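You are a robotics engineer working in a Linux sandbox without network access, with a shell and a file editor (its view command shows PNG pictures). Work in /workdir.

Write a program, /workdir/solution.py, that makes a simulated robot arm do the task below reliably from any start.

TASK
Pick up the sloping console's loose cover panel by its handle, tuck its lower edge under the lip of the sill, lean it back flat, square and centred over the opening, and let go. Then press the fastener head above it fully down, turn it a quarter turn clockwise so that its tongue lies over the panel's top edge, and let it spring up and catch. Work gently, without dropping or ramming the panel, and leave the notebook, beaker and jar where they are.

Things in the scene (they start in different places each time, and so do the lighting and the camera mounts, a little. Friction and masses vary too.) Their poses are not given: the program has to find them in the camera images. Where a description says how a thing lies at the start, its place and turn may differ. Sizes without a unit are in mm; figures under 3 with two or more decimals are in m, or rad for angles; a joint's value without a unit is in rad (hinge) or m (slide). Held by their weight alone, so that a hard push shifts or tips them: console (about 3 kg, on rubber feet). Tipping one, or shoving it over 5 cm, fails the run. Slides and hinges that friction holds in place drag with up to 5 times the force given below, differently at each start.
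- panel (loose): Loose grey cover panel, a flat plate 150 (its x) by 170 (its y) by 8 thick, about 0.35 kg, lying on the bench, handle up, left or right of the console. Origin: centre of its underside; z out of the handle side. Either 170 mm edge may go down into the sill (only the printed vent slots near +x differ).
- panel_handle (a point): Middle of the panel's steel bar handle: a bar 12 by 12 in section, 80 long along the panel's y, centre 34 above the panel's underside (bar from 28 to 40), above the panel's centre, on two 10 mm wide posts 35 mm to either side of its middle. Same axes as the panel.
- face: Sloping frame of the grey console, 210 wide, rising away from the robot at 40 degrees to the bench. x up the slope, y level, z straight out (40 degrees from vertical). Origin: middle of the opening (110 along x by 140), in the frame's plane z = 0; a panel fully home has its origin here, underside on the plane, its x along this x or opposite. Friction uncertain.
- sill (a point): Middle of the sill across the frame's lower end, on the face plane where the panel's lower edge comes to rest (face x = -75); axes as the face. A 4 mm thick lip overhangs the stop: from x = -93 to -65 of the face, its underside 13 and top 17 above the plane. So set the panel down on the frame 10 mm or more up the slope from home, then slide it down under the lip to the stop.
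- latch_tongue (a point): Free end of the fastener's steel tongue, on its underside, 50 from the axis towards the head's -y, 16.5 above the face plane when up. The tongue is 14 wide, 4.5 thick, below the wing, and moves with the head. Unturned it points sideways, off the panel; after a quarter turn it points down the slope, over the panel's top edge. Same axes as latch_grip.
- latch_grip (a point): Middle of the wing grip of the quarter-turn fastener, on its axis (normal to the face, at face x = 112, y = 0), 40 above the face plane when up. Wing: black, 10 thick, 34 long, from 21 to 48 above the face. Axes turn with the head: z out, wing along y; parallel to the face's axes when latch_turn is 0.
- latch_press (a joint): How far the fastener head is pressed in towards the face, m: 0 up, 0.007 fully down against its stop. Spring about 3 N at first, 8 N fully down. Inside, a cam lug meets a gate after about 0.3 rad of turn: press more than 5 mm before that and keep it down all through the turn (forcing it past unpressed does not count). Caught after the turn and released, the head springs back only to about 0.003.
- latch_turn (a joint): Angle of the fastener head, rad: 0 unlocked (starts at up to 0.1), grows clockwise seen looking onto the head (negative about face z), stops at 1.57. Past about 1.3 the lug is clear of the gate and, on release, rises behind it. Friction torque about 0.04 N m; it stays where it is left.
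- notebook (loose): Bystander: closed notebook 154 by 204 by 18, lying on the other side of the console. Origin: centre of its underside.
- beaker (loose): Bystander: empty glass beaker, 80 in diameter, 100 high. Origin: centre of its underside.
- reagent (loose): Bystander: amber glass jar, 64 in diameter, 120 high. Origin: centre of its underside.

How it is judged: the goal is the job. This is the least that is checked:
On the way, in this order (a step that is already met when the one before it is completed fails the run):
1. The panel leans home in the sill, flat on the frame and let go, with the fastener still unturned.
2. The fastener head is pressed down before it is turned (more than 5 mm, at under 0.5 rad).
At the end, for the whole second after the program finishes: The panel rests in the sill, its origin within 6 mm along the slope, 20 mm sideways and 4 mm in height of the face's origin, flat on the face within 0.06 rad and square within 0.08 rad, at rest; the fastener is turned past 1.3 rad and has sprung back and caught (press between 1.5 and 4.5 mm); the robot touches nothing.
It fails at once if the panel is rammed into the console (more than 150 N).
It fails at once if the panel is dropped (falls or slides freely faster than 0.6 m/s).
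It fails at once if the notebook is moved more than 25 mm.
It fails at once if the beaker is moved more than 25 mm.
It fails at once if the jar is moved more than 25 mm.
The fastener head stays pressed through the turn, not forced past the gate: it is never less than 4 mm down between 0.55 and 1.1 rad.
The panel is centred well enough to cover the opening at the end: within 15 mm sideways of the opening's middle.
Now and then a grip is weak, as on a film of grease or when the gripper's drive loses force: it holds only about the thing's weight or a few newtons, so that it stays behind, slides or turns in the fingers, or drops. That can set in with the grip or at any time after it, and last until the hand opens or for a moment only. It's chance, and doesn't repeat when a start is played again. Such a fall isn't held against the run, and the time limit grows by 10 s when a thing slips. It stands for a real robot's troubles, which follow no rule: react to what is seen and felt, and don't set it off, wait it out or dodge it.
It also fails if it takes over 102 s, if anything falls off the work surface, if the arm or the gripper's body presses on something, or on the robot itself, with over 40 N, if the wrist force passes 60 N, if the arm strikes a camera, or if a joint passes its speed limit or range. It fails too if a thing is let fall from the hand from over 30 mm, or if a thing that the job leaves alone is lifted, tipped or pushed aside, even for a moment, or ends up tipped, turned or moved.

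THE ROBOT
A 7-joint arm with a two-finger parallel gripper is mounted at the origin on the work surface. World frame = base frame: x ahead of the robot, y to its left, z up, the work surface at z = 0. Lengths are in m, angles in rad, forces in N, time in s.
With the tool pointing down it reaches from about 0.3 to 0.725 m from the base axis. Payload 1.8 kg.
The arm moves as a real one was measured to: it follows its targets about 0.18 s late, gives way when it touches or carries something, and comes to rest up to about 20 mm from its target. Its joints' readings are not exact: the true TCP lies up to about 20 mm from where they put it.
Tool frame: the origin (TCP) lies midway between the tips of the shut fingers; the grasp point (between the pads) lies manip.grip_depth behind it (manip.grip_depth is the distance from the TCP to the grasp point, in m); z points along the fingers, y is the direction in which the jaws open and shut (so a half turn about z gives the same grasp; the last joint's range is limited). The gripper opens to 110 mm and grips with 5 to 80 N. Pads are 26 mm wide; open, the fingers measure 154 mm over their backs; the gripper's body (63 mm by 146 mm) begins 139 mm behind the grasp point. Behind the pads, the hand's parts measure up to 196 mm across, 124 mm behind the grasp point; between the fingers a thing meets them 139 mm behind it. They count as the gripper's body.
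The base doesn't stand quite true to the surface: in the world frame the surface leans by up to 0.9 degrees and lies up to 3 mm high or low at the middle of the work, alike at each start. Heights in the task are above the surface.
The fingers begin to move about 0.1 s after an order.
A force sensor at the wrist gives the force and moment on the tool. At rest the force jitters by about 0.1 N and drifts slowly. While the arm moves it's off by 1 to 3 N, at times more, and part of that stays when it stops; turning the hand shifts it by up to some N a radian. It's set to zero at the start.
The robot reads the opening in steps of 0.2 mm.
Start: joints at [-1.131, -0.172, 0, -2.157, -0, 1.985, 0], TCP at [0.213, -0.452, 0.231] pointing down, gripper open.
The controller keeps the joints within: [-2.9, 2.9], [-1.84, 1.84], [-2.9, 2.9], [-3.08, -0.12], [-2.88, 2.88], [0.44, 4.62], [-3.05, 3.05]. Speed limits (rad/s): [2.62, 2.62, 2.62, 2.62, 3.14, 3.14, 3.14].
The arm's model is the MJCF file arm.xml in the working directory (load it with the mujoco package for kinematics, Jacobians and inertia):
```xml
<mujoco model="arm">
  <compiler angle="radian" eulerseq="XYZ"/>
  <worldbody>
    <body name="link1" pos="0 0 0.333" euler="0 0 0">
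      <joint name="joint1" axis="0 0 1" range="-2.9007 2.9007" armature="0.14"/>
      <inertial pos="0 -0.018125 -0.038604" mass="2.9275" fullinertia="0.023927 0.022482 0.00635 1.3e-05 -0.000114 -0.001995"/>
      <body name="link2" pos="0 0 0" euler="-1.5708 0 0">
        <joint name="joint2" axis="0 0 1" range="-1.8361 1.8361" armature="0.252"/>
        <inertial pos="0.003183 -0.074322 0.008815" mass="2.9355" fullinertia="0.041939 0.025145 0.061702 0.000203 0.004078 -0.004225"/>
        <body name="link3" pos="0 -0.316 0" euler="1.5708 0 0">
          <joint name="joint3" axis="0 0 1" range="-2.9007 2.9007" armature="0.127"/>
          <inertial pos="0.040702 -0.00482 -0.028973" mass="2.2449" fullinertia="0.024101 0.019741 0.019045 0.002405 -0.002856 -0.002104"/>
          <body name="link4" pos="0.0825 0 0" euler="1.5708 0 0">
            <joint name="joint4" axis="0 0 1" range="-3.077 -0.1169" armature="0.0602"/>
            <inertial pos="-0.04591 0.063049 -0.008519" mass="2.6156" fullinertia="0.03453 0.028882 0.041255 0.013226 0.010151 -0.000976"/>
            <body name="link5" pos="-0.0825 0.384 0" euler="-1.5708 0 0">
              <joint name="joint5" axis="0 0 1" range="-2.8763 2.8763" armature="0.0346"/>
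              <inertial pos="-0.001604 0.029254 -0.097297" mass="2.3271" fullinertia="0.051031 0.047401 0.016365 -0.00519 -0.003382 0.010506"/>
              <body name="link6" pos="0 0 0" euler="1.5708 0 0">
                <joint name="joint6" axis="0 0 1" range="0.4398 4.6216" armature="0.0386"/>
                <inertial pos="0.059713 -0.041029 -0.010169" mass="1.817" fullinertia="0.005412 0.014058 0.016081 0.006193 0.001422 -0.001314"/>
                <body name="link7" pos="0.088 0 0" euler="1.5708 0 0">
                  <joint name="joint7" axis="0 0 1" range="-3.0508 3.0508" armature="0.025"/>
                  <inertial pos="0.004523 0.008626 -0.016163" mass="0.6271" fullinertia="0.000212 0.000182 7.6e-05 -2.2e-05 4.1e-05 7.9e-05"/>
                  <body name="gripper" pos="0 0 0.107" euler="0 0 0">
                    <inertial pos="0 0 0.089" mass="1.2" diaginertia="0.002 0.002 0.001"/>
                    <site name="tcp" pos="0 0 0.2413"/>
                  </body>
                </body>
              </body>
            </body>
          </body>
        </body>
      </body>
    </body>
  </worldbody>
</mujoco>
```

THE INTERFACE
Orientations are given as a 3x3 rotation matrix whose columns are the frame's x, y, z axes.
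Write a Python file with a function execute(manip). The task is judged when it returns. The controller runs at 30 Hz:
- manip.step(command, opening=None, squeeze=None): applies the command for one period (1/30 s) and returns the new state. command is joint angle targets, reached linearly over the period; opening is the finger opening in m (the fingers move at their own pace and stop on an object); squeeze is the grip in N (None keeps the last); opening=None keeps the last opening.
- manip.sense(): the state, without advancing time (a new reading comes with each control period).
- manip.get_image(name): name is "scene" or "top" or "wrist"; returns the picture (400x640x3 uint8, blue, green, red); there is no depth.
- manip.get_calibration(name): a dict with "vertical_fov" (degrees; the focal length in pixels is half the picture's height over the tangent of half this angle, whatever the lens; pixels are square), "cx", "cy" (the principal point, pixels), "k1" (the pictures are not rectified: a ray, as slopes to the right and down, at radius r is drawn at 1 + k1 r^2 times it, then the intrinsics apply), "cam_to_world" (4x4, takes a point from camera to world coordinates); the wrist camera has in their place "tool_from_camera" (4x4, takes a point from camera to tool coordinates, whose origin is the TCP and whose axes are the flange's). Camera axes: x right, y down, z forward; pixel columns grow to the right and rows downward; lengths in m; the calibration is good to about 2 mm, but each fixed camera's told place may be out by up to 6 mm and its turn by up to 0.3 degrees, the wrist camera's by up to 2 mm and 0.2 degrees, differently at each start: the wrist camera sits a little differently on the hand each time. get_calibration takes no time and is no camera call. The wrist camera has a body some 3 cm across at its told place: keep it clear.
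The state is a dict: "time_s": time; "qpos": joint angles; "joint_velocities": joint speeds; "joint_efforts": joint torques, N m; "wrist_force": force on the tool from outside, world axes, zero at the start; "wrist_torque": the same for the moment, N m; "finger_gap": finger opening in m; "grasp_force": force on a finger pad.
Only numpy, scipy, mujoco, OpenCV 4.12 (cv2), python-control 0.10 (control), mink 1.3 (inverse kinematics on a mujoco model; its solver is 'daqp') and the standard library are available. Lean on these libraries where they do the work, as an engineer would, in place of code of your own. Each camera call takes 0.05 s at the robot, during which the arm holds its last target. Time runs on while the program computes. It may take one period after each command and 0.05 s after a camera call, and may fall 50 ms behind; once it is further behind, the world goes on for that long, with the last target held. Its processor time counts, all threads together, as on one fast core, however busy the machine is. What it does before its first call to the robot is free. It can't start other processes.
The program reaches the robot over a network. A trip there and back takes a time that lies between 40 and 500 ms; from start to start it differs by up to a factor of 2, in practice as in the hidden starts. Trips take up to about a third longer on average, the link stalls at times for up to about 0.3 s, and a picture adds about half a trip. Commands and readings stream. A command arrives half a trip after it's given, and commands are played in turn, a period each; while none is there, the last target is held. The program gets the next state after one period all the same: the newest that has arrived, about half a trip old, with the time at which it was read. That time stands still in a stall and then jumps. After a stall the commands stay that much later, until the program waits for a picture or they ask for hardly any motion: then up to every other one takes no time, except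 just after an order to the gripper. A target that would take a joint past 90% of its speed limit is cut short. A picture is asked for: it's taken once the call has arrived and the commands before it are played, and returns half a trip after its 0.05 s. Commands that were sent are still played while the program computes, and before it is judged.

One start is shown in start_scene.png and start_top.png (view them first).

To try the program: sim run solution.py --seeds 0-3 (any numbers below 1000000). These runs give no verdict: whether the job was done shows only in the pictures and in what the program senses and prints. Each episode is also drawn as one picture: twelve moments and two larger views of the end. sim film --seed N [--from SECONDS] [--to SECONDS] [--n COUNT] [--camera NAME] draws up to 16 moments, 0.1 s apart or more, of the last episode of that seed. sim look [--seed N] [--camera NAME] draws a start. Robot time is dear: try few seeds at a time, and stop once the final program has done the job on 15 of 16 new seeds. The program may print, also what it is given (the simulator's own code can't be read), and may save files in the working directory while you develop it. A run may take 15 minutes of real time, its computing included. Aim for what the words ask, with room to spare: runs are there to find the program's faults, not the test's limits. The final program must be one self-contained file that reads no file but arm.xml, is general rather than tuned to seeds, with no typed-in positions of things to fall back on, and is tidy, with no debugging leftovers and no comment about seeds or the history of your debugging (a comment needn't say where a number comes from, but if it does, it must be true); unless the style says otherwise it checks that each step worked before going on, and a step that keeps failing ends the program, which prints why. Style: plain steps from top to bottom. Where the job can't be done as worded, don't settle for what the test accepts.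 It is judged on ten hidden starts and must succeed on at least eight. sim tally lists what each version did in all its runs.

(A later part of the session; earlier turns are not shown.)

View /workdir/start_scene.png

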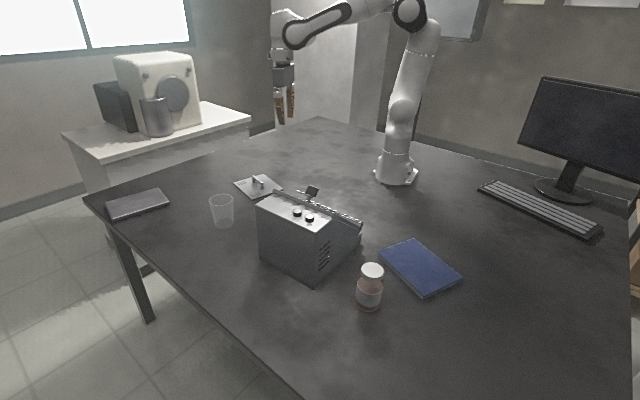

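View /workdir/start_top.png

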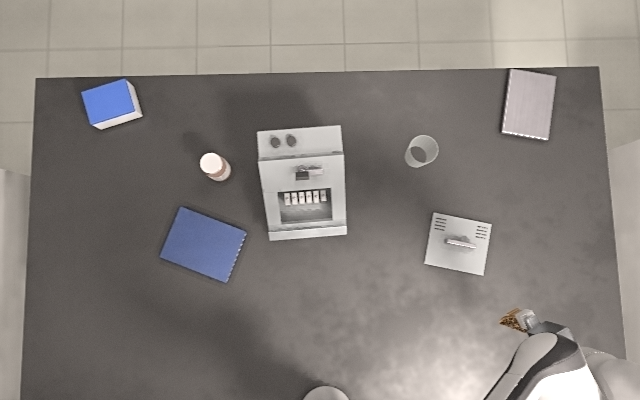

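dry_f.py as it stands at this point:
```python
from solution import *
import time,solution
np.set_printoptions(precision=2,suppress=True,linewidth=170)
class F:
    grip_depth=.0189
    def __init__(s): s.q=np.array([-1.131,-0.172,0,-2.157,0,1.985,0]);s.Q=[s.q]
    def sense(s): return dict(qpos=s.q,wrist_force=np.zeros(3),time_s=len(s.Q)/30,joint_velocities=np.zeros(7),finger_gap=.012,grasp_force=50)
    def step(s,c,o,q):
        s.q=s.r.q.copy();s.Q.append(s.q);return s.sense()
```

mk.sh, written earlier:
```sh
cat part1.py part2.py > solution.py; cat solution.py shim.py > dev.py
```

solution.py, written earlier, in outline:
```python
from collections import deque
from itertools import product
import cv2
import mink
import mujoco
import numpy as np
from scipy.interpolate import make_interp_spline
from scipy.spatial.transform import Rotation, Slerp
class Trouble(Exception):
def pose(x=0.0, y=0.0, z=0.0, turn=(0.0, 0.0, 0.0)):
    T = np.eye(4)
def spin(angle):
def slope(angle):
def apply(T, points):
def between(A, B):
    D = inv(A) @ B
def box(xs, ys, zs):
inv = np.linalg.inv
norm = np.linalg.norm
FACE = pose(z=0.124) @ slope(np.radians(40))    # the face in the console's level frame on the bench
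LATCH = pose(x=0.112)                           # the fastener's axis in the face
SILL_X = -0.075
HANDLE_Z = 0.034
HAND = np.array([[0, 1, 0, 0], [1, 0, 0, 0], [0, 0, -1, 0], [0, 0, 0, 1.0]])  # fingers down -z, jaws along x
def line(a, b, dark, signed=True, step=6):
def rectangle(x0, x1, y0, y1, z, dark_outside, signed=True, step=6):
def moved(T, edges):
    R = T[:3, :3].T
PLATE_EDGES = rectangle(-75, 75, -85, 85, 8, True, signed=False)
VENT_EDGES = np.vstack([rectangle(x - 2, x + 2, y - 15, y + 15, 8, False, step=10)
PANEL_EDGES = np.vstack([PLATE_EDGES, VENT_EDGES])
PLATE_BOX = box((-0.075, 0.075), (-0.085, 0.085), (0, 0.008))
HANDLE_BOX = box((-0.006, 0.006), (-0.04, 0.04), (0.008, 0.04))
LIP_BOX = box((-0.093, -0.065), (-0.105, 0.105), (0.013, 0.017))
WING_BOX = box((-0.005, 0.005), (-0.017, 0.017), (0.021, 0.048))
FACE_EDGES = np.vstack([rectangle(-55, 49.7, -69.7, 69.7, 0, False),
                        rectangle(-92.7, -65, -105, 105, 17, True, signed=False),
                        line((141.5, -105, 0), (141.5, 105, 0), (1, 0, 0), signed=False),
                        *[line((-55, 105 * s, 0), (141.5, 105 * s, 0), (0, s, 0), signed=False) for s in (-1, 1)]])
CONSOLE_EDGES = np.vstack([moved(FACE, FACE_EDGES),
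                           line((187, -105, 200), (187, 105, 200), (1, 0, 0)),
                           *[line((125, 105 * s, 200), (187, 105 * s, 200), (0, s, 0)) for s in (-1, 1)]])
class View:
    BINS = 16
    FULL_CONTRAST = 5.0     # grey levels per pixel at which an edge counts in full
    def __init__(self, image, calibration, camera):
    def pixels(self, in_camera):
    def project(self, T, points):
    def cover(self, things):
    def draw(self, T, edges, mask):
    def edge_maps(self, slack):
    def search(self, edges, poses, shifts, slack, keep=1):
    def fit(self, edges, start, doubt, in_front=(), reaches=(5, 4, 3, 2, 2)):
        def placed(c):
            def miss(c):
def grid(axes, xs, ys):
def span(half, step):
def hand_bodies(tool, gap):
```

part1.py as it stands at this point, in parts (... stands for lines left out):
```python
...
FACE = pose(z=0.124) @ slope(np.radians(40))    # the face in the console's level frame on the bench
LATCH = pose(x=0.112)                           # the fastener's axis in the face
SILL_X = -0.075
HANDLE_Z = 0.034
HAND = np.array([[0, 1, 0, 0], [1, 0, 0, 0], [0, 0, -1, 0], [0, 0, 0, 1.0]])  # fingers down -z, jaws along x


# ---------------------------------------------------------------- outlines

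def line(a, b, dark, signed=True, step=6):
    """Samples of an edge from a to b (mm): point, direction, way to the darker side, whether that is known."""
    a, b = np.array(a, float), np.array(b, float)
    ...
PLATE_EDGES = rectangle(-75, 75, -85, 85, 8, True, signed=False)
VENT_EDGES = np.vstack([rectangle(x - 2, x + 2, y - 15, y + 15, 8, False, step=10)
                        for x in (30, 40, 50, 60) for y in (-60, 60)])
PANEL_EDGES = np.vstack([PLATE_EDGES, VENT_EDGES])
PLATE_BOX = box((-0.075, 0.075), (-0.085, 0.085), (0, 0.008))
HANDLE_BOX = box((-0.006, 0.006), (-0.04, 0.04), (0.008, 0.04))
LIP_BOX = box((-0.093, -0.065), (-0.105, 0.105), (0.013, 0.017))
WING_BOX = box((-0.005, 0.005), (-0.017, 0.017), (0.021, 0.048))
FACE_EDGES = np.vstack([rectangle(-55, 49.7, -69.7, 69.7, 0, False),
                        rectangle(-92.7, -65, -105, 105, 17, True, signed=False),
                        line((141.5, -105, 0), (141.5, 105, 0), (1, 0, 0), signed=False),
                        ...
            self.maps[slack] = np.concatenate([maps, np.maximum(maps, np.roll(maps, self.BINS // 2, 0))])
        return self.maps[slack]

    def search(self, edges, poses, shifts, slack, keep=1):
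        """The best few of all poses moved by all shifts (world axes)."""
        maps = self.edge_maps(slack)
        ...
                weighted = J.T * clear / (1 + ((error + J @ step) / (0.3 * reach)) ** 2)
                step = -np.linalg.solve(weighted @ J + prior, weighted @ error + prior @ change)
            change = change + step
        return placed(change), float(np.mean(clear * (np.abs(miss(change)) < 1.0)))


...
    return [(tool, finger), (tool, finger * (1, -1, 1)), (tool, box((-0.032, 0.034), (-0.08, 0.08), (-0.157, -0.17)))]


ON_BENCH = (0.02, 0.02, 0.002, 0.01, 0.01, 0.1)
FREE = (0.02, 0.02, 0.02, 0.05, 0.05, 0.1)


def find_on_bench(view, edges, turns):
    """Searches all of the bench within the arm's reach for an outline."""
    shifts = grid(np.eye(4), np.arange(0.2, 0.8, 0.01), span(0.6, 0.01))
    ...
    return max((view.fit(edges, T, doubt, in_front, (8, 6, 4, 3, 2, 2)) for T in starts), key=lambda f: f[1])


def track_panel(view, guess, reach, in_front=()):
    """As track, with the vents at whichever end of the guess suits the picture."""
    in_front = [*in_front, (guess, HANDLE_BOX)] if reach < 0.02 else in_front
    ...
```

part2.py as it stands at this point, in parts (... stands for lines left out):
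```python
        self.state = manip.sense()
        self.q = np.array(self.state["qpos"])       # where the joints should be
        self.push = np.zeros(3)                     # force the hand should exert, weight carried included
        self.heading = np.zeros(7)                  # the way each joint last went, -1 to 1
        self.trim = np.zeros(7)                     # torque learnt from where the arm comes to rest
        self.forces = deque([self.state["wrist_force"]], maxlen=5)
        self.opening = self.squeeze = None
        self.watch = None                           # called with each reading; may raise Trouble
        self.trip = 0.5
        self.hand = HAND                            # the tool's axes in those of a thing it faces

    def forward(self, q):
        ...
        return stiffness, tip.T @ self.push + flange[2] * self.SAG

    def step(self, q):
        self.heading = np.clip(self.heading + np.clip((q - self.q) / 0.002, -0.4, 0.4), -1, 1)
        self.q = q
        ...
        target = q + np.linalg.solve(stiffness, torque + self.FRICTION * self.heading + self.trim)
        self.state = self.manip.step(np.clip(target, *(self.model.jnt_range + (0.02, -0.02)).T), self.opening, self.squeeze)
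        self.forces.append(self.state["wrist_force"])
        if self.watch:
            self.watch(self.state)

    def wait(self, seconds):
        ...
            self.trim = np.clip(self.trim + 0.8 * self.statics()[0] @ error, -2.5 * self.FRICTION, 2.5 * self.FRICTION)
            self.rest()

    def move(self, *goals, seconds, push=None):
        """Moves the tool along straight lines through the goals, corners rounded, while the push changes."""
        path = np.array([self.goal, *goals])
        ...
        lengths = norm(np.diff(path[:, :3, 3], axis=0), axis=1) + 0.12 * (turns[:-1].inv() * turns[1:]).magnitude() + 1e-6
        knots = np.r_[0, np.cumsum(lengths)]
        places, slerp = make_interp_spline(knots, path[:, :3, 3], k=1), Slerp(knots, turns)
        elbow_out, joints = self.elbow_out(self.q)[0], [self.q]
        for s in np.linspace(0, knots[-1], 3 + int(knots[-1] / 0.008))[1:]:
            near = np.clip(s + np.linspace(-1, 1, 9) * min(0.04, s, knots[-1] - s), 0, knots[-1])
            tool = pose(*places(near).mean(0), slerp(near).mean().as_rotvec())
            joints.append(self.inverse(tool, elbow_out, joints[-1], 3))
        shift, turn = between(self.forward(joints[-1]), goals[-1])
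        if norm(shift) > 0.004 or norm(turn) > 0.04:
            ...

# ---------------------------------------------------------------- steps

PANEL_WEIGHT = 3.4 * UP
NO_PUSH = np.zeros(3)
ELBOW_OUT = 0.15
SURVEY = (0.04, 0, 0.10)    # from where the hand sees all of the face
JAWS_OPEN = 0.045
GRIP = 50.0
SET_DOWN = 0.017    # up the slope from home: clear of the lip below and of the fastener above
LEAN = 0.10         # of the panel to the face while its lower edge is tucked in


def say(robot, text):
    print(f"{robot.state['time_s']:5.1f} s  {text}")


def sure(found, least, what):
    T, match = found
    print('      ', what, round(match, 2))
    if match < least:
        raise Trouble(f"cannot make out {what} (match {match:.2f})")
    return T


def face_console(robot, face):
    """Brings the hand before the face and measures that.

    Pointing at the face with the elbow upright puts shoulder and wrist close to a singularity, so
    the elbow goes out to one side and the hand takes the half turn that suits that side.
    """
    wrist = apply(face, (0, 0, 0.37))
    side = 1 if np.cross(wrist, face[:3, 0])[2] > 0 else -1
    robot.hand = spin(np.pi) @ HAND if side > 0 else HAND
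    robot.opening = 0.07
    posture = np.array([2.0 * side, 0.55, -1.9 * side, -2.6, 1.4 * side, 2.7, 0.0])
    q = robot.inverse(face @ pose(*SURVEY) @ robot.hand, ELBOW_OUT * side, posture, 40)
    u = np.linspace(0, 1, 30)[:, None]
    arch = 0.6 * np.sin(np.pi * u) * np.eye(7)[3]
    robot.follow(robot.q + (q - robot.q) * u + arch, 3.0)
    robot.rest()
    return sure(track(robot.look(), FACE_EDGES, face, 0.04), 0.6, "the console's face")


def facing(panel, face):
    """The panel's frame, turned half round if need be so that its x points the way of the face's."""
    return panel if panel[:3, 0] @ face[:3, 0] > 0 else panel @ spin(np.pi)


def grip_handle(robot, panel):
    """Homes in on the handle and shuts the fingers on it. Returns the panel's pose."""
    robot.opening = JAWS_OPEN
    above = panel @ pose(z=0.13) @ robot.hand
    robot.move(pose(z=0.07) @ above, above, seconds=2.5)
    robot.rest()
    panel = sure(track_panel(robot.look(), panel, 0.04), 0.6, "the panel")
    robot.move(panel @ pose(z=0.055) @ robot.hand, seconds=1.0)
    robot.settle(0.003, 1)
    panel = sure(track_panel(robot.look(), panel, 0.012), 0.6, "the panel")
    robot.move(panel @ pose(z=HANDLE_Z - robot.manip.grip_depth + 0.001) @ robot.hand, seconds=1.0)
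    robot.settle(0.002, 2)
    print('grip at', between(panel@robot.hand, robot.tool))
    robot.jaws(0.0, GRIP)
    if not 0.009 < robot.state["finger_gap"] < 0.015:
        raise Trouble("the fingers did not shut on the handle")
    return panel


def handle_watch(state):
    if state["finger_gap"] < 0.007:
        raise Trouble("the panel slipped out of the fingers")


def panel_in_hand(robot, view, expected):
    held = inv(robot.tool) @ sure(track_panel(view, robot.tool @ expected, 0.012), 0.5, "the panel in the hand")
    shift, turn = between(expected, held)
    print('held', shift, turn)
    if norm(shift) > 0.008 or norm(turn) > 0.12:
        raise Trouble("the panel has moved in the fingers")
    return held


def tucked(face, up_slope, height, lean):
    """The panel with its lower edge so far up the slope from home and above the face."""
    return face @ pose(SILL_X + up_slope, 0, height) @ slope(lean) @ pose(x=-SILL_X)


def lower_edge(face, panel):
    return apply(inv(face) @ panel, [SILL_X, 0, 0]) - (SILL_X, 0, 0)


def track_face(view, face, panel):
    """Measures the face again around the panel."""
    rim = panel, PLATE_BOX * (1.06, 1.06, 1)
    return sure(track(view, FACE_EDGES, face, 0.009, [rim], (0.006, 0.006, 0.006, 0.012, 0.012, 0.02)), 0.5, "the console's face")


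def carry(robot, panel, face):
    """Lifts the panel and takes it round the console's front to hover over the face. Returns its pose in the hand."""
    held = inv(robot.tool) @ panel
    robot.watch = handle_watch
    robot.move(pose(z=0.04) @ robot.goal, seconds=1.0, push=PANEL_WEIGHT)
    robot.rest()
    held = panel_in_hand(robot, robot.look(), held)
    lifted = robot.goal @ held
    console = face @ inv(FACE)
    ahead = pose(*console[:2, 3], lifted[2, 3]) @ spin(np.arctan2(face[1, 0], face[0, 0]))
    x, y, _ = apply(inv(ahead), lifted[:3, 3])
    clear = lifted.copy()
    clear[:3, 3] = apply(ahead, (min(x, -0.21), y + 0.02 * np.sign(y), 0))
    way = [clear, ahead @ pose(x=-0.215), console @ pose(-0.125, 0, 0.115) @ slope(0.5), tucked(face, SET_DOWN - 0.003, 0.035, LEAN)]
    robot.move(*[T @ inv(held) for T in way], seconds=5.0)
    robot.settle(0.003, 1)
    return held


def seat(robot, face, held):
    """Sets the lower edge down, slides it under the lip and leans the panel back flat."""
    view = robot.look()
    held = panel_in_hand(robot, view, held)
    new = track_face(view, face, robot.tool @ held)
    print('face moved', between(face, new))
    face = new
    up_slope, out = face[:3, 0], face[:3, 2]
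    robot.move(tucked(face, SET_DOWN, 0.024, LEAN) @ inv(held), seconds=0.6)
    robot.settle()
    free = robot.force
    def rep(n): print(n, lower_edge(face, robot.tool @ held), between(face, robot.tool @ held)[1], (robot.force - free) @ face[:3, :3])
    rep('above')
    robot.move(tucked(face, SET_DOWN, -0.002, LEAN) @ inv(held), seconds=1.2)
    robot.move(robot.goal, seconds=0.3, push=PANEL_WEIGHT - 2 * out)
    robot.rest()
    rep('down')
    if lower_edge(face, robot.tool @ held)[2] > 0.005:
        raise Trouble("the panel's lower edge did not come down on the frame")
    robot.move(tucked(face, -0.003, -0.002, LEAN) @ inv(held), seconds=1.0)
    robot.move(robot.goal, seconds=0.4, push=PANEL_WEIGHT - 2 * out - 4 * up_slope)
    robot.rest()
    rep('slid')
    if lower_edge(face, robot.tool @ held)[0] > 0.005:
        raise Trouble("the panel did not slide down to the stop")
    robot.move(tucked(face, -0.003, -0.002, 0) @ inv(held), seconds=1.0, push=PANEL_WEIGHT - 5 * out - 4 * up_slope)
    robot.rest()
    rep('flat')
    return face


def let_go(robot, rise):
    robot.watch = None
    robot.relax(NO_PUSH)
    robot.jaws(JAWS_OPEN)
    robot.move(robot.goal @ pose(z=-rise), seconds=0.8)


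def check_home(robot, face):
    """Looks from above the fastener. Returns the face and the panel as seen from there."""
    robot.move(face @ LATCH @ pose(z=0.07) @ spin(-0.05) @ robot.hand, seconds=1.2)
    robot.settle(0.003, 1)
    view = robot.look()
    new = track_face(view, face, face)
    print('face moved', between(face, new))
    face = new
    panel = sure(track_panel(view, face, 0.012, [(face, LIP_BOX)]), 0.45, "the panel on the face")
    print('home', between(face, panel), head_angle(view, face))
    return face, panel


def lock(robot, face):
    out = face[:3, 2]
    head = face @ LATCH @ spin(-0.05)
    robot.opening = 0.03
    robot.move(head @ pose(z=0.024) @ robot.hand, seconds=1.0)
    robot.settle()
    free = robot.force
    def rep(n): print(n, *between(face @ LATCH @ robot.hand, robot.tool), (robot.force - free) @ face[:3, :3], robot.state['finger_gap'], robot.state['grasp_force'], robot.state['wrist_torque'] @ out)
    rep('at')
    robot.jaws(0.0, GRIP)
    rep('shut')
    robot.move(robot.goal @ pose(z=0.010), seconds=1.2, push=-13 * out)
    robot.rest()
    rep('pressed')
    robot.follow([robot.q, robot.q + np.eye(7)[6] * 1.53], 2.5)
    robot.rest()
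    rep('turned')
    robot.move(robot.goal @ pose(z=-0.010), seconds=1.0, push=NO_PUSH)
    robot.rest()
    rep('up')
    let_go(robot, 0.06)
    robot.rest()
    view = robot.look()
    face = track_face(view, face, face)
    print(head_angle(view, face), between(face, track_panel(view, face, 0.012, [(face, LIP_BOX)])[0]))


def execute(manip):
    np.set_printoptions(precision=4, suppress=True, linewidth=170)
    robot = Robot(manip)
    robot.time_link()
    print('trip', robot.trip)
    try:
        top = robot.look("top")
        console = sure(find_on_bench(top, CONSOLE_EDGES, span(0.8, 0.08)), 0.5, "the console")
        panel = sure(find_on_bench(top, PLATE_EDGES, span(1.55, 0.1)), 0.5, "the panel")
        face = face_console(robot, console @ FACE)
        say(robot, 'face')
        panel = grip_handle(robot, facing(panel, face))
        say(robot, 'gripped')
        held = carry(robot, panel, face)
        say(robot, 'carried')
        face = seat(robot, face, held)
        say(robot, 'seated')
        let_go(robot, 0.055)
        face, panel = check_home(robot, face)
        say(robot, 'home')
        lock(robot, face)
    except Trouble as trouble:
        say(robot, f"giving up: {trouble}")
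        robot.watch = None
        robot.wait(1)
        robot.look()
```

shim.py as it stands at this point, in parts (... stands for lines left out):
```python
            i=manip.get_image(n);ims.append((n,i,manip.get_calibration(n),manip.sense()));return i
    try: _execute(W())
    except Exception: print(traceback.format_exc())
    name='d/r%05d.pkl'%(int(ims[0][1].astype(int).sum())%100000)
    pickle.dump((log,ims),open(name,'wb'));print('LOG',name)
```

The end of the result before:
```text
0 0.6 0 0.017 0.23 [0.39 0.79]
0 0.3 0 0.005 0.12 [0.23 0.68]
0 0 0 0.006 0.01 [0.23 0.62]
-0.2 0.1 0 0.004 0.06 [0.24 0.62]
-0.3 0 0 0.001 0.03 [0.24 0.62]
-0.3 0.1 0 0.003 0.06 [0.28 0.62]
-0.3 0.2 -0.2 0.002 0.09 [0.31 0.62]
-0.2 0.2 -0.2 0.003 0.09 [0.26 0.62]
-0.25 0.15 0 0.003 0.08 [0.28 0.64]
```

```bash
cd /workdir; python3 - <<'E'
s=open('part1.py').read()
def sub(a,b,new):
    global s
    i=s.index(a);j=s.index(b,i) if b else len(s);s=s[:i]+new+s[j:]
s=s.replace("        return placed(change), float(np.mean(clear * (np.abs(miss(change)) < 1.0)))","        return placed(change), float(np.sum(clear * (np.abs(miss(change)) < 1.0)) / max(len(part), 0.3 * len(edges)))")
s=s.replace("def search(self, edges, poses, shifts, slack, keep=1):","def search(self, edges, poses, shifts, slack, keep):")
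s=s.replace("HANDLE_Z = 0.034\n","HANDLE_Z = 0.034\nSHOULDER_Z = 0.021                              # top of the fastener's hub and tongue, when up\nTRAVEL = 0.007                                  # of the fastener's head\n")
s=s.replace("FACE_EDGES = np.vstack","""CONSOLE_BOX = np.vstack([box((-0.08, 0.187), (-0.1, 0.1), (0, 0.07)), box((0.1, 0.187), (-0.1, 0.1), [0.2])])
TONGUE_EDGES = np.vstack([line((-7, -50, 19), (7, -50, 19), (0, -1, 0), False, 2),
                          *[line((7 * s, -22, 19), (7 * s, -50, 19), (s, 0, 0), False, 2) for s in (-1, 1)]])
# The opening's upper edge and the frame's top edge are as measured in wrist pictures.
FACE_EDGES = np.vstack""")
sub("def grid(","def span(",'''def grid(axes, xs, ys, zs=(0.0,)):
    """Shifts over a grid that is laid out along the given axes."""
    return box(xs, ys, zs) @ axes[:3, :3].T


''')
sub("ON_BENCH = ",None,'''def best_of(fits):
    return max(fits, key=lambda f: f[1])


# Doubts: how far off a guess may be, along and about its own axes.
FREE = (0.02, 0.02, 0.02, 0.05, 0.05, 0.1)
ON_BENCH = (0.02, 0.02, 0.002, 0.01, 0.01, 0.1)
ON_FACE = (0.02, 0.02, 0.0004, 0.004, 0.004, 0.1)
IN_HAND = (0.002, 0.01, 0.01, 0.05, 0.004, 0.004)
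SEEN_BEFORE = (0.006, 0.006, 0.003, 0.008, 0.008, 0.02)


def find_on_bench(view, edges, turns):
    """Searches all of the bench within the arm's reach for an outline."""
    shifts = grid(np.eye(4), np.arange(0.2, 0.8, 0.01), span(0.6, 0.01))
    shifts = shifts[(norm(shifts, axis=1) > 0.25) & (norm(shifts, axis=1) < 0.78)]
    middle = shifts.mean(0)
    poses = [pose(*middle) @ spin(a) for a in turns]
    return best_of(view.fit(edges, T, ON_BENCH) for T in view.search(edges[::len(edges) // 32], poses, shifts - middle, 2, 10))


def track(view, edges, guess, reach, doubt=FREE, in_front=(), depths=(0.0,)):
    """Measures a thing that lies within reach of the guess."""
    part = edges[view.draw(guess, edges, view.cover(in_front))[2]]
    if len(part) < 12:
        return guess, 0.0
    shifts = grid(guess, span(reach, 0.003), span(reach, 0.003), depths)
    starts = view.search(part[::1 + len(part) // 90], [guess @ spin(a) for a in span(3 * reach, 0.03)], shifts, 2, 3)
    return best_of(view.fit(edges, T, doubt, in_front, (8, 6, 4, 3, 2, 2)) for T in starts)


def track_panel(view, *args, **options):
    """As track, with the vents at whichever end suits the picture."""
    return best_of(track(view, edges, *args, **options) for edges in PANEL_EDGES)


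def track_face(view, face, panel):
    """Measures the face again, by what shows of it around the panel."""
    return track(view, FACE_EDGES, face, 0.009, SEEN_BEFORE, [(panel, PLATE_BOX * (1.06, 1.06, 1))])


def find_fallen(view, face, near, reach):
    """Searches for the panel flat on the bench around a point, and wherever it can rest on the console."""
    console = levelled(face)
    flat = pose(*near[:2], console[2, 3]) @ spin(heading(face))
    leaning = [console @ pose(-0.082 - 0.077 / np.tan(a)) @ slope(a) @ pose(x=-SILL_X) for a in (0.56, 0.7, 0.85)]
    on_foot = console @ pose(-0.222) @ slope(0.26) @ pose(x=-SILL_X)
    on_lip = [face @ pose(x, 0, z) @ slope(-a) for x, z, a in ((-0.005, 0.01, 0.125), (-0.03, 0.011, 0.15), (-0.055, 0.015, 0.19))]
    resting = [*leaning, on_foot, *on_lip, face @ pose(0.01)]
    fits = []
    for edges in PANEL_EDGES:
        starts = view.search(edges[::4], [flat @ spin(a) for a in span(0.98, 0.07)],
                             grid(flat, span(reach, 0.007), span(reach, 0.007)), 3, 4)
        for T in resting:
            starts += view.search(edges[::4], [T @ spin(a) for a in span(0.35, 0.07)],
                                  grid(T, span(0.024, 0.006), span(0.09, 0.006)), 3, 1)
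        fits += [view.fit(edges, T, (0.02, 0.02, 0.02, 0.1, 0.1, 0.1), reaches=(10, 8, 6, 4, 3, 2, 2)) for T in starts]
    return best_of(fits)


def head_turn(view, face):
    """The fastener's turn, from the black wing's silhouette and the tongue, and how well that fits."""
    fits = []
    for angle in np.arange(0, 1.65, 0.1):
        head = face @ LATCH @ spin(-angle)
        rim = 1000 * WING_BOX[cv2.convexHull(np.float32(view.project(head, WING_BOX)), returnPoints=False).ravel()]
        inwards = rim.mean(0) - (rim + np.roll(rim, 1, 0)) / 2
        wing = [line(a, b, d / norm(d), step=2) for a, b, d in zip(rim, np.roll(rim, 1, 0), inwards)]
        head, match = view.fit(np.vstack([*wing, TONGUE_EDGES]), head, (0.002, 0.002, 0.003, 0.005, 0.005, 0.1), reaches=(4, 3, 2, 2))
        fits.append((-between(face, head)[1][2], match))
    return best_of(fits)
''')
s=s.replace("PANEL_EDGES = np.vstack([PLATE_EDGES, VENT_EDGES])","PANEL_EDGES = [np.vstack([PLATE_EDGES, moved(spin(a), VENT_EDGES)]) for a in (0, np.pi)]   # either way round")
s=s.replace("HANDLE_BOX = box((-0.006, 0.006), (-0.04, 0.04), (0.008, 0.04))\n","")
s=s.replace('''

# ---------------------------------------------------------------- outlines''','''

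def heading(T):
    return np.arctan2(T[1, 0], T[0, 0])


def levelled(face):
    """The console's level frame on the bench."""
    return pose(*face[:2, 3], face[2, 3] - FACE[2, 3]) @ spin(heading(face))


def tucked(face, up_slope, height, lean):
    """The panel with its lower edge so far up the slope from home and so far above the face."""
    return face @ pose(SILL_X + up_slope, 0, height) @ slope(lean) @ pose(x=-SILL_X)


def lower_edge(face, panel):
    """The middle of the panel's lower edge, from where it lies at home, in the face's axes."""
    return apply(inv(face) @ panel, (SILL_X, 0, 0)) - (SILL_X, 0, 0)


# ---------------------------------------------------------------- outlines''')
open('part1.py','w').write(s)

s=open('part2.py').read()
s=s.replace("self.heading","self.way").replace("self.way = np.zeros(7)                  #","self.way = np.zeros(7)                      #")
s=s.replace("def move(self, *goals, seconds, push=None):","def move(self, *goals, seconds, push=None, elbow_out=None):")
s=s.replace("        elbow_out, joints = self.elbow_out(self.q)[0], [self.q]\n","        elbow, joints = self.elbow_out(self.q)[0], [self.q]\n        elbow = (elbow, elbow if elbow_out is None else elbow_out)\n")
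s=s.replace("self.inverse(tool, elbow_out, joints[-1], 3)","self.inverse(tool, np.interp(s, (0, 0.2), elbow), joints[-1], 3)")
s=s.replace('''        if self.watch:
''','''        if norm(self.force) > 38 and not self.struck:
            self.struck = True
            raise Trouble("the hand has run into something")
        self.struck = self.struck and norm(self.force) > 10
        if self.watch:
''').replace("        self.trip = 0.5\n","        self.struck = False\n        self.trip = 0.5                             # s over the network and back\n")
sub("PANEL_WEIGHT = ",None,'''PANEL_WEIGHT = 3.4 * UP
NO_PUSH = np.zeros(3)
JAWS_OPEN = 0.045
FIRM, LIGHT = 50.0, 5.0     # grips
SET_DOWN = 0.017            # up the slope from home: clear of the lip below and of the fastener above
LEAN = 0.10                 # of the panel to the face while its lower edge is tucked in
QUARTER = np.pi / 2
DEPTHS = (-0.014, 0.0, 0.014)


def say(robot, text):
    print(f"{robot.state['time_s']:5.1f} s  {text}")


def see(robot, what, find, least, camera="wrist"):
    """Takes pictures until find makes the thing out."""
    for _ in range(3):
        found, match = find(robot.look(camera))
        if match >= least:
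            return found
    raise Trouble(f"cannot make out {what} (match {match:.2f})")


def find_things(robot):
    """The face and the panel, roughly, from above."""
    console = see(robot, "the console", lambda view: find_on_bench(view, CONSOLE_EDGES, span(0.8, 0.08)), 0.55, "top")

    def find_panel(view):
        blue = cv2.subtract(view.image[..., 0], view.image[..., 2]) > 35
        view.hidden = view.cover([(console, CONSOLE_BOX)]) | cv2.dilate(np.uint8(blue), np.ones((7, 7), np.uint8))
        return find_on_bench(view, PLATE_EDGES, span(1.55, 0.1))

    return console @ FACE, see(robot, "the panel", find_panel, 0.5, "top")


def measure_face(robot, face):
    """Brings the hand before the face and measures that.

    Pointing at the face with the elbow upright puts shoulder and wrist close to a singularity, so the
    arm stretches, swings its elbow out to one side and holds the hand the way round that suits that side.
    """
    side = 1 if np.cross(apply(face, (0, 0, 0.37)), face[:3, 0])[2] > 0 else -1
    robot.hand = spin(np.pi) @ HAND if side > 0 else HAND
    robot.opening = 0.07
    base = 0.6 * robot.q[0]
    robot.follow([robot.q, [base, 0.3, 0, -1.6, 0, 1.9, base + side * QUARTER]], 1.5)
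    robot.move(face @ pose(0.04, 0, 0.10) @ robot.hand, seconds=3.0, elbow_out=0.15 * side)
    robot.rest()
    return see(robot, "the console's face", lambda view: track(view, FACE_EDGES, face, 0.04, depths=DEPTHS), 0.65)


def on_console(face, panel):
    return panel[2, 3] > face[2, 3] - 0.045


def square_to(robot, face, panel, height):
    """The hand's pose with its tips at a height over the panel. Low down, the arm cannot lean far."""
    excess = 0.0 if on_console(face, panel) else max(0.0, np.arcsin(panel[2, 0]) - 0.5)
    return panel @ pose(z=HANDLE_Z) @ slope(-excess) @ pose(z=height - HANDLE_Z) @ robot.hand


def find_panel_close(robot, face, panel):
    """Goes over the panel's rough place and measures it."""
    panel = panel if panel[:3, 0] @ face[:3, 0] > 0 else panel @ spin(np.pi)
    above = square_to(robot, face, panel, 0.13)
    robot.opening = JAWS_OPEN
    robot.move(pose(z=0.07) @ above, above, seconds=2.5)
    robot.rest()
    return see(robot, "the panel", lambda view: track_panel(view, panel, 0.04, depths=DEPTHS), 0.6)


def grip_handle(robot, face, panel):
    """Homes in on the handle and shuts the fingers on it. Returns the panel's pose in the hand."""
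    robot.opening = JAWS_OPEN
    robot.move(square_to(robot, face, panel, 0.058), seconds=1.2)
    robot.settle(0.003, 1)
    near = see(robot, "the panel", lambda view: track_panel(view, panel, 0.012, (0.02, 0.02, 0.004, 0.02, 0.02, 0.1)), 0.5)
    robot.move(square_to(robot, face, near, HANDLE_Z - robot.manip.grip_depth + 0.001), seconds=1.0)
    robot.settle(0.002, 2)
    if norm(between(robot.goal, robot.tool)[0]) > 0.007:
        raise Trouble("the fingers do not get down beside the handle")
    robot.jaws(0.0, FIRM)
    if not 0.007 < robot.state["finger_gap"] < 0.017:
        raise Trouble("the fingers did not shut on the handle")
    held = inv(robot.tool) @ near
    offset = between(inv(robot.hand), held)[1][0]
    return pose(held[0, 3], 0, held[2, 3]) @ inv(robot.hand) @ pose(turn=(offset, 0, 0))    # the pads square the bar


def watch_panel(state):
    if state["finger_gap"] < 0.005:
        raise Trouble("the panel has slipped out of the fingers")


def watch_grip(state):
    watch_panel(state)
    if state["grasp_force"] < 0.3 * FIRM:
        raise Trouble("the grip has gone weak")


def panel_in_hand(robot, view, held):
    found, match = track_panel(view, robot.tool @ held, 0.009, IN_HAND, depths=(0.0, -0.012))
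    return inv(robot.tool) @ found, match


def check_hold(robot, held):
    """Makes sure that the panel hangs in the fingers as it did. Returns its pose in the hand."""
    robot.rest()
    now = see(robot, "the panel in the hand", lambda view: panel_in_hand(robot, view, held), 0.5)
    shift, turn = between(held, now)
    if abs(shift[2]) > 0.004 or norm(shift) > 0.007 or norm(turn) > 0.08:
        raise Trouble("the panel has moved in the fingers")
    return now


def carry(robot, face, held):
    """Lifts the panel, takes it low round to the console's front and from there over the sill."""
    console = levelled(face)
    robot.watch = watch_grip
    robot.move(robot.goal @ pose(z=-0.04), seconds=1.0, push=PANEL_WEIGHT)
    held = check_hold(robot, held)
    lifted = robot.goal @ held
    x, y, _ = apply(inv(console), lifted[:3, 3])
    way = [console @ pose(-0.215, 0, 0.045)]
    if x > -0.21 and abs(y) > 0.12:
        way.insert(0, pose(*console[:3, :3] @ (-0.21 - x, 0.02 * np.sign(y), 0)) @ lifted)
    robot.move(*[T @ inv(held) for T in way], seconds=1.0 + 6.0 * abs(y))
    held = check_hold(robot, held)
    robot.watch = watch_panel
    way = [console @ pose(-0.125, 0, 0.115) @ slope(0.5), tucked(face, SET_DOWN - 0.003, 0.035, LEAN)]
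    robot.move(*[T @ inv(held) for T in way], seconds=2.0)
    return held


def back_off(robot, face, held):
    """Lifts the panel straight off the console and holds it over where it is set down."""
    lifted = pose(*0.03 * face[:3, 2]) @ robot.tool
    robot.move(lifted, tucked(face, SET_DOWN - 0.003, 0.035, LEAN) @ inv(held), seconds=1.8, push=PANEL_WEIGHT)


def set_down(robot, face, held):
    """Sets the lower edge down on the frame above the lip. Returns face and hold as last measured."""
    for _ in range(3):
        robot.settle(0.003, 1)
        view = robot.look()
        found, match = panel_in_hand(robot, view, held)
        held = found if match > 0.5 else held
        found, match = track_face(view, face, robot.tool @ held)
        face = found if match > 0.5 else face
        robot.move(tucked(face, SET_DOWN, 0.024, LEAN) @ inv(held), seconds=0.6)
        robot.settle()
        free = robot.force
        robot.move(tucked(face, SET_DOWN, -0.002, LEAN) @ inv(held), seconds=1.2)
        robot.move(robot.goal, seconds=0.3, push=PANEL_WEIGHT - 2 * face[:3, 2])
        robot.rest()
        if (robot.force - free) @ face[:3, 2] < 1.0:
            robot.move(robot.goal @ pose(z=0.005), seconds=0.5)
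            robot.rest()
        height, borne = lower_edge(face, robot.tool @ held)[2], (robot.force - free) @ face[:3, 2]
        if height < 0.006 and borne >= 1.0:
            return face, held
        say(robot, f"the lower edge is not on the frame ({1000 * height:.0f} mm up, {borne:.1f} N)")
        back_off(robot, face, held)
    raise Trouble("the panel's lower edge does not come down on the frame")


def slide_home(robot, face, held, lean):
    """Slides the lower edge under the lip to the stop and leans the panel back flat."""
    up_slope, sideways, out = face[:3, :3].T
    robot.move(tucked(face, -0.003, -0.001, lean) @ inv(held), seconds=1.2)
    for force in (4, 8):
        robot.move(robot.goal, seconds=0.4, push=PANEL_WEIGHT - 2 * out - force * up_slope)
        robot.rest()
        short, aside, _ = lower_edge(face, robot.tool @ held)
        if short < 0.004:
            break
    centring = np.clip(-500 * aside, -4, 4) * sideways
    robot.move(tucked(face, -0.003, -0.001, 0) @ inv(held), seconds=1.0, push=PANEL_WEIGHT - 4 * out - 4 * up_slope + centring)
    robot.rest()


def let_go(robot, rise):
    robot.watch = None
    robot.relax(NO_PUSH)
    robot.jaws(JAWS_OPEN, FIRM)
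    robot.move(robot.goal @ pose(z=-rise), seconds=0.8)


def look_from_fastener(robot, face, turn):
    """Measures the face from above the fastener, with the jaws across a wing at the given turn."""
    robot.move(face @ LATCH @ pose(z=0.075) @ spin(-turn) @ robot.hand, seconds=1.2)
    robot.settle(0.003, 1)
    return see(robot, "the console's face", lambda view: track_face(view, face, face), 0.5)


def check_home(robot, face, aside):
    panel = see(robot, "the panel at home", lambda view: track_panel(view, face, 0.021, ON_FACE, [(face, LIP_BOX)]), 0.5)
    shift, turn = between(face, panel)
    where = f"{1000 * shift[0]:.1f} mm up the slope, {1000 * shift[1]:.1f} mm sideways, turned {turn[2]:.3f} rad"
    if abs(shift[0]) > 0.004 or abs(shift[1]) > aside or abs(turn[2]) > 0.04:
        raise Trouble(f"the panel is not home: {where}")
    say(robot, f"the panel is home: {where}")


def find_panel_again(robot, face, held):
    """Puts down what may still be in the fingers, draws back and finds where the panel has come to lie."""
    robot.watch = None
    robot.rest()
    panel = robot.tool @ held
    if robot.opening == 0 and robot.state["finger_gap"] > 0.005:
        if not on_console(face, panel):
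            put_on_bench(robot, face, held)
        elif lower_edge(face, panel)[2] > 0.025:
            raise Trouble("the panel cannot be put down safely here")
    let_go(robot, 0.06)
    place = apply(inv(face), panel[:3, 3])
    place = face[:3, 3] if on_console(face, panel) and place[0] > -0.03 else panel[:3, 3]
    lean = 0.7 * np.clip(np.arcsin(panel[2, 0]), 0, 0.7)
    robot.opening = 0.11
    for height, reach in ((0.11, 0.1), (0.2, 0.2)):
        robot.move(pose(*place) @ spin(heading(face)) @ slope(lean) @ pose(z=height) @ robot.hand, seconds=1.2)
        robot.rest()
        near = place if lean < 0.1 else apply(levelled(face), (-0.21, 0, 0))
        panel, match = find_fallen(robot.look(), face, near, reach)
        if match > 0.6:
            return panel if panel[:3, 0] @ face[:3, 0] > 0 else panel @ spin(np.pi)
    raise Trouble("cannot find the panel lying handle up")


def put_on_bench(robot, face, held):
    """Lowers the panel until the bench bears it."""
    free, start = robot.force, robot.goal
    height = max((robot.tool @ held)[2, 3] - levelled(face)[2, 3], 0.0)
    for drop in (height - 0.008, height + 0.005, height + 0.018):
        robot.move(pose(z=-max(drop, 0.0)) @ start, seconds=0.9)
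        robot.rest()
        if (robot.force - free)[2] > 2.0:
            return


def fit_panel(robot, face, panel):
    """Brings the panel home and lets go. Returns the face as seen from above the fastener."""
    for attempt in range(5):
        held = inv(robot.hand)
        try:
            held = grip_handle(robot, face, panel)
            say(robot, "holding the panel")
            robot.watch = watch_panel
            if on_console(face, panel) and lower_edge(face, panel)[2] < 0.006:
                robot.move(robot.goal, seconds=0.3, push=PANEL_WEIGHT)
                robot.move(tucked(face, 0.005, 0, 0) @ inv(held), seconds=1.2)
                slide_home(robot, face, held, 0.0)
            else:
                if on_console(face, panel):
                    back_off(robot, face, held)
                else:
                    held = carry(robot, face, held)
                face, held = set_down(robot, face, held)
                slide_home(robot, face, held, LEAN)
            let_go(robot, 0.055)
            face = look_from_fastener(robot, face, 0.05)
            check_home(robot, face, 0.009)
            return face
        except Trouble as trouble:
            if attempt == 4:
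                raise
            say(robot, trouble)
        panel = find_panel_again(robot, face, held)


def press_and_turn(robot, face, turn):
    """Presses the head to its stop, turns it from the given angle to the end and lets it rise."""
    out = face[:3, 2]
    head = face @ LATCH @ spin(-turn)
    robot.opening = 0.03
    robot.move(head @ pose(z=SHOULDER_Z + 0.004) @ robot.hand, seconds=1.0)
    robot.settle()
    free = robot.force

    def pressing():
        return (robot.force - free) @ out

    def tips():
        return (inv(face) @ robot.tool)[2, 3]

    # Under a light grip the fingertips slide down the wing and press on the hub.
    robot.jaws(0.0, LIGHT)
    if not 0.005 < robot.state["finger_gap"] < 0.0135:
        raise Trouble("the fingers did not shut on the wing")
    robot.move(robot.goal @ pose(z=0.004 + TRAVEL), seconds=1.3, push=-11 * out)
    robot.rest()
    if pressing() < 13:
        robot.move(robot.goal, seconds=0.5, push=robot.push - min(16 - pressing(), 8) * out)
        robot.rest()
    if pressing() < 11 or abs(tips() - (SHOULDER_Z - TRAVEL)) > 0.007:
        raise Trouble(f"the head is not at its stop ({pressing():.0f} N, fingertips {1000 * tips():.0f} mm up)")
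    robot.jaws(0.0, FIRM)
    bottom = tips()

    def watch_wing(state):
        if not 0.004 < state["finger_gap"] < 0.0135 or tips() < bottom - 0.004:
            raise Trouble("the wing is slipping in the fingers")

    robot.watch = watch_wing
    robot.follow([robot.q, robot.q + np.eye(7)[6] * (QUARTER + 0.01 - turn)], 0.7 + 1.1 * (QUARTER - turn))
    robot.rest()
    robot.watch = None
    robot.move(robot.goal @ pose(z=-0.004), seconds=1.0, push=NO_PUSH)
    robot.rest()
    say(robot, f"the head is turned and has risen {1000 * (tips() - bottom):.1f} mm")


def lock(robot, face):
    """Works the fastener until it is seen to be turned home."""
    turn = 0.05     # the pads square the wing to this, wherever in its play it starts
    for _ in range(4):
        try:
            press_and_turn(robot, face, turn)
        except Trouble as trouble:
            say(robot, trouble)
            robot.watch = None
            robot.rest()
        let_go(robot, 0.06)
        robot.rest()
        face = see(robot, "the console's face", lambda view: track_face(view, face, face), 0.5)
        turn = see(robot, "the fastener", lambda view: head_turn(view, face), 0.4)
        say(robot, f"the fastener stands at {turn:.2f} rad")
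        if turn > 1.42:
            return face
        turn = max(turn, 0.03)
        face = look_from_fastener(robot, face, turn)
    raise Trouble("the fastener does not turn home")


def execute(manip):
    robot = Robot(manip)
    robot.time_link()
    try:
        face, panel = find_things(robot)
        face = measure_face(robot, face)
        panel = find_panel_close(robot, face, panel)
        face = fit_panel(robot, face, panel)
        face = lock(robot, face)
        check_home(robot, face, 0.012)
        say(robot, "done")
    except Trouble as trouble:
        say(robot, f"giving up: {trouble}")
''')
open('part2.py','w').write(s)
E
cat > shim.py <<'E'

_execute=execute
FAULT=None
#FAULT
def execute(manip):
    import pickle,os,traceback,sys
    np.set_printoptions(precision=4,suppress=True,linewidth=170)
    log=[];ims=[];G=globals();ph={}
    def wrap(n,after=None):
        f=G[n]
        def g(*a,**k):
            ph.setdefault(n,len(log))
            r=f(*a,**k)
            if after: after(a,r)
            return r
        G[n]=g
    def pm(n): return lambda a,r: print('      ',n,round(r[1],2),*(between(a[1],r[0]) if n=='track_face' else ()))
    for n in ('find_on_bench','track_panel','track_face','find_fallen','head_turn'): wrap(n,pm(n))
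    wrap('set_down',lambda a,r:print('   down',lower_edge(r[0],a[0].tool@r[1]),a[0].force@r[0][:3,:3]))
    wrap('slide_home',lambda a,r:print('   flat',lower_edge(a[1],a[0].tool@a[2]),a[0].force@a[1][:3,:3]))
    wrap('check_hold',lambda a,r:print('   hold',*between(a[1],r)))
    wrap('find_panel_again',lambda a,r:print('   again',*between(levelled(a[1]),r)))
    wrap('carry');wrap('press_and_turn')
    class W:
        grip_depth=manip.grip_depth
        def step(s,c,o=None,q=None):
            if FAULT: o,q=FAULT({k:(len(log)-v)/30 for k,v in ph.items()},o,q,log,ims)
            r=manip.step(c,o,q);log.append((np.array(c),o,r));return r
        def sense(s): return manip.sense()
        def get_calibration(s,n): return manip.get_calibration(n)
        def get_image(s,n):
            i=manip.get_image(n);ims.append((n,i,manip.get_calibration(n),manip.sense()));return i
    try: _execute(W())
    except Exception: print(traceback.format_exc())
    name='d/r%05d.pkl'%(int(ims[0][1].astype(int).sum())%100000)
    pickle.dump((log,ims),open(name,'wb'));print('LOG',name)
E
sh mk.sh; cat > dry.py <<'E'
from solution import *
from dry_f import F
import solution,itertools
from scipy.spatial import cKDTree
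solution.see=lambda r,w,f,*a:r.answer
solution.check_hold=lambda r,h:h
surf=np.vstack([apply(FACE,box(np.linspace(-.09,.142,24),np.linspace(-.105,.105,22),[0])),apply(FACE@LATCH,WING_BOX),apply(FACE,box(np.linspace(-.093,-.065,4),np.linspace(-.105,.105,30),[.017])),box(np.linspace(.1,.19,10),np.linspace(-.105,.105,22),[.215])]);tr=cKDTree(surf)
handp=np.vstack([box((-.013,.013),(-.04,.04),[0]),box((-.02,.02),(-.09,.09),[-.1]),box((-.03,.09),(-.09,.09),[-.2])])
pts=box(np.linspace(-.075,.075,16),np.linspace(-.085,.085,10),[0])
rng=np.random.default_rng(0)
for k,(cx,cy,ca) in enumerate(itertools.product((.55,.66),(-.09,0,.09),(-.3,-.1,.1,.3))):
    px,py,pa=rng.choice([.44,.58]),rng.choice([-.42,-.32,.32,.42]),rng.choice([-.7,.7])
    f=F();r=f.r=Robot(f);r.trip=.1;con=pose(cx,cy)@spin(ca);face=r.answer=con@FACE
    try:
        measure_face(r,face);n0=len(f.Q);p=r.answer=pose(px,py)@spin(pa);find_panel_close(r,face,p);n1=len(f.Q)
        h=grip_handle(r,face,p);n2=len(f.Q);carry(r,face,h);n3=len(f.Q)
        r.move(tucked(face,0,0,.1)@inv(h),seconds=1);r.move(face@LATCH@pose(z=.075)@r.hand,seconds=1.5);r.move(face@LATCH@pose(z=.014)@r.hand,seconds=1.5)
    except Trouble as e: print('TROUBLE',e,cx,cy,ca,px,py,pa,r.q);continue
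    Q=np.array(f.Q);T=[r.forward(q) for q in Q]
    cl=min(tr.query(apply(inv(con)@t,handp))[0].min() for t in T[:n1]);c2=min(tr.query(apply(inv(con)@t@h,pts))[0].min() for t in T[n2+40:n3])
    print('v %.1f'%(abs(np.diff(Q,axis=0)).max()*30),Q.min(0),Q.max(0),r.q[6].round(1),'clear',np.array([cl,c2,min(t[2,3] for t in T[:n0])])*100,'t',np.array([n0,n1-n0,n3-n2])/30)
E
python3 dry.py
```

```text
v 1.3 [-2.71 -0.17  0.   -2.98 -2.06  1.71 -2.25] [-0.37  0.94  2.45 -1.57  0.    2.73  0.23] -0.4 clear [ 4.59  1.84 21.61] t [6.13 2.93 6.4 ]
v 1.3 [-1.13 -0.17 -2.45 -3.    0.    1.9  -0.2 ] [ 2.46  0.75  0.   -1.6   2.14  2.83  1.19] 0.5 clear [ 5.36  1.84 21.61] t [5.1  2.93 5.43]
v 1.3 [-1.13 -0.17 -2.44 -2.93  0.    1.84 -0.3 ] [ 2.22  0.78  0.   -1.6   1.95  2.57  1.05] 0.2 clear [ 5.87  1.84 21.61] t [5.03 2.93 5.9 ]
v 1.3 [-1.13 -0.17 -2.45 -3.    0.    1.71 -0.42] [ 2.83  1.02  0.   -1.57  1.78  2.36  1.08] 0.0 clear [ 3.84  1.84 21.61] t [4.97 2.93 6.47]
v 1.3 [-2.58 -0.17  0.   -2.93 -1.91  1.71 -2.25] [-0.37  0.94  2.46 -1.57  0.    2.54  0.32] -0.2 clear [ 4.64  1.84 21.6 ] t [6.27 2.93 5.9 ]
v 1.3 [-2.64 -0.17  0.   -3.01 -2.1   1.71 -2.25] [-0.37  0.94  2.48 -1.57  0.    2.79  0.22] -0.4 clear [ 5.18  1.84 21.6 ] t [6.17 2.93 5.93]
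v 1.3 [-1.13 -0.17 -2.49 -3.01  0.    1.39 -0.23] [ 2.74  1.33  0.   -1.25  2.11  2.8   2.67] 0.4 clear [ 4.69  1.84 21.61] t [5.2 3.3 6.5]
v 1.3 [-1.13 -0.17 -2.46 -2.93  0.    1.71 -0.32] [ 2.83  0.94  0.   -1.57  1.91  2.58  2.48] 0.2 clear [ 3.34  1.84 21.61] t [5.1  3.1  6.33]
v 1.3 [-2.5  -0.17  0.   -2.81 -1.78  1.84 -2.25] [-0.22  0.78  2.44 -1.6   0.    2.44  0.42] -0.0 clear [ 4.67  1.84 21.6 ] t [6.37 2.93 5.7 ]
v 1.3 [-2.55 -0.17  0.   -2.93 -1.95  1.84 -2.25] [-0.22  0.78  2.45 -1.6   0.    2.57  0.3 ] -0.2 clear [ 5.43  1.84 21.6 ] t [6.3  2.93 5.9 ]
v 1.3 [-2.58 -0.17  0.   -3.   -2.14  1.4  -2.25] [-0.68  1.32  2.47 -1.25  0.    2.85  0.22] -0.5 clear [ 5.55  1.84 21.6 ] t [6.23 2.93 7.07]
v 1.3 [-1.13 -0.17 -2.47 -2.98  0.    1.38 -0.34] [ 2.73  1.33  0.   -1.25  2.07  2.74  0.89] 0.4 clear [ 5.87  1.84 21.6 ] t [5.27 3.27 6.97]
v 1.3 [-2.31 -0.17  0.   -2.63 -1.99  1.9  -2.25] [-0.68  0.64  2.05 -1.6   0.    2.65  0.16] -0.4 clear [ 5.8   1.84 21.6 ] t [5.93 2.93 5.7 ]
v 1.2 [-1.13 -0.17 -2.05 -2.65  0.    1.9  -0.06] [ 1.93  0.64  0.   -1.6   2.05  2.8   1.2 ] 0.6 clear [ 5.87  1.84 21.61] t [4.97 2.93 5.5 ]
v 1.2 [-1.13 -0.17 -1.99 -2.6   0.    1.84 -0.2 ] [ 1.75  0.78  0.   -1.6   1.94  2.56  1.05] 0.3 clear [ 5.87  1.84 21.61] t [4.97 2.93 5.83]
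v 1.2 [-1.13 -0.17 -1.99 -2.68  0.    1.71 -0.32] [ 2.53  0.94  0.   -1.57  1.82  2.34  1.01] 0.1 clear [ 4.94  1.84 21.61] t [4.97 2.93 6.5 ]
v 1.3 [-2.17 -0.17  0.   -2.6  -1.91  1.9  -2.25] [-0.53  0.64  2.1  -1.6   0.    2.5   0.25] -0.3 clear [ 5.62  1.84 21.6 ] t [6.07 2.93 5.43]
v 1.3 [-2.37 -0.17  0.   -2.66 -2.03  1.9  -2.45] [-0.68  0.64  2.1  -1.6   0.    2.73  0.12] -0.5 clear [ 5.87  1.84 21.6 ] t [6.   2.93 6.03]
v 1.3 [-1.13 -0.17 -2.02 -2.66  0.    1.38 -0.13] [ 2.08  1.33  0.   -1.24  2.03  2.74  2.55] 0.5 clear [ 5.71  1.84 21.6 ] t [4.97 3.17 6.57]
v 1.3 [-1.13 -0.17 -1.99 -2.61  0.    1.4  -0.26] [ 2.39  1.33  0.   -1.25  1.9   2.51  1.19] 0.3 clear [ 4.94  1.84 21.6 ] t [4.97 2.93 6.53]
v 1.3 [-2.14 -0.17  0.   -2.51 -1.82  1.71 -2.25] [-0.37  0.94  2.05 -1.57  0.    2.43  0.32] -0.1 clear [ 5.49  1.84 21.6 ] t [6.17 2.93 5.17]
v 1.3 [-2.17 -0.17  0.   -2.6  -1.94  1.81 -2.25] [-0.22  0.78  2.05 -1.6   0.    2.56  0.42] -0.3 clear [ 5.87  1.84 21.6 ] t [6.1  2.93 5.83]
v 1.3 [-2.18 -0.17  0.   -2.65 -2.05  1.71 -2.25] [-0.37  0.94  2.03 -1.57  0.    2.8   0.06] -0.6 clear [ 5.67  1.84 21.6 ] t [6.07 2.93 5.43]
v 1.3 [-1.13 -0.17 -2.03 -2.63  0.    1.7  -0.16] [ 2.1   0.94  0.   -1.57  1.99  2.65  1.28] 0.4 clear [ 5.87  1.84 21.6 ] t [5.03 2.93 6.2 ]
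```

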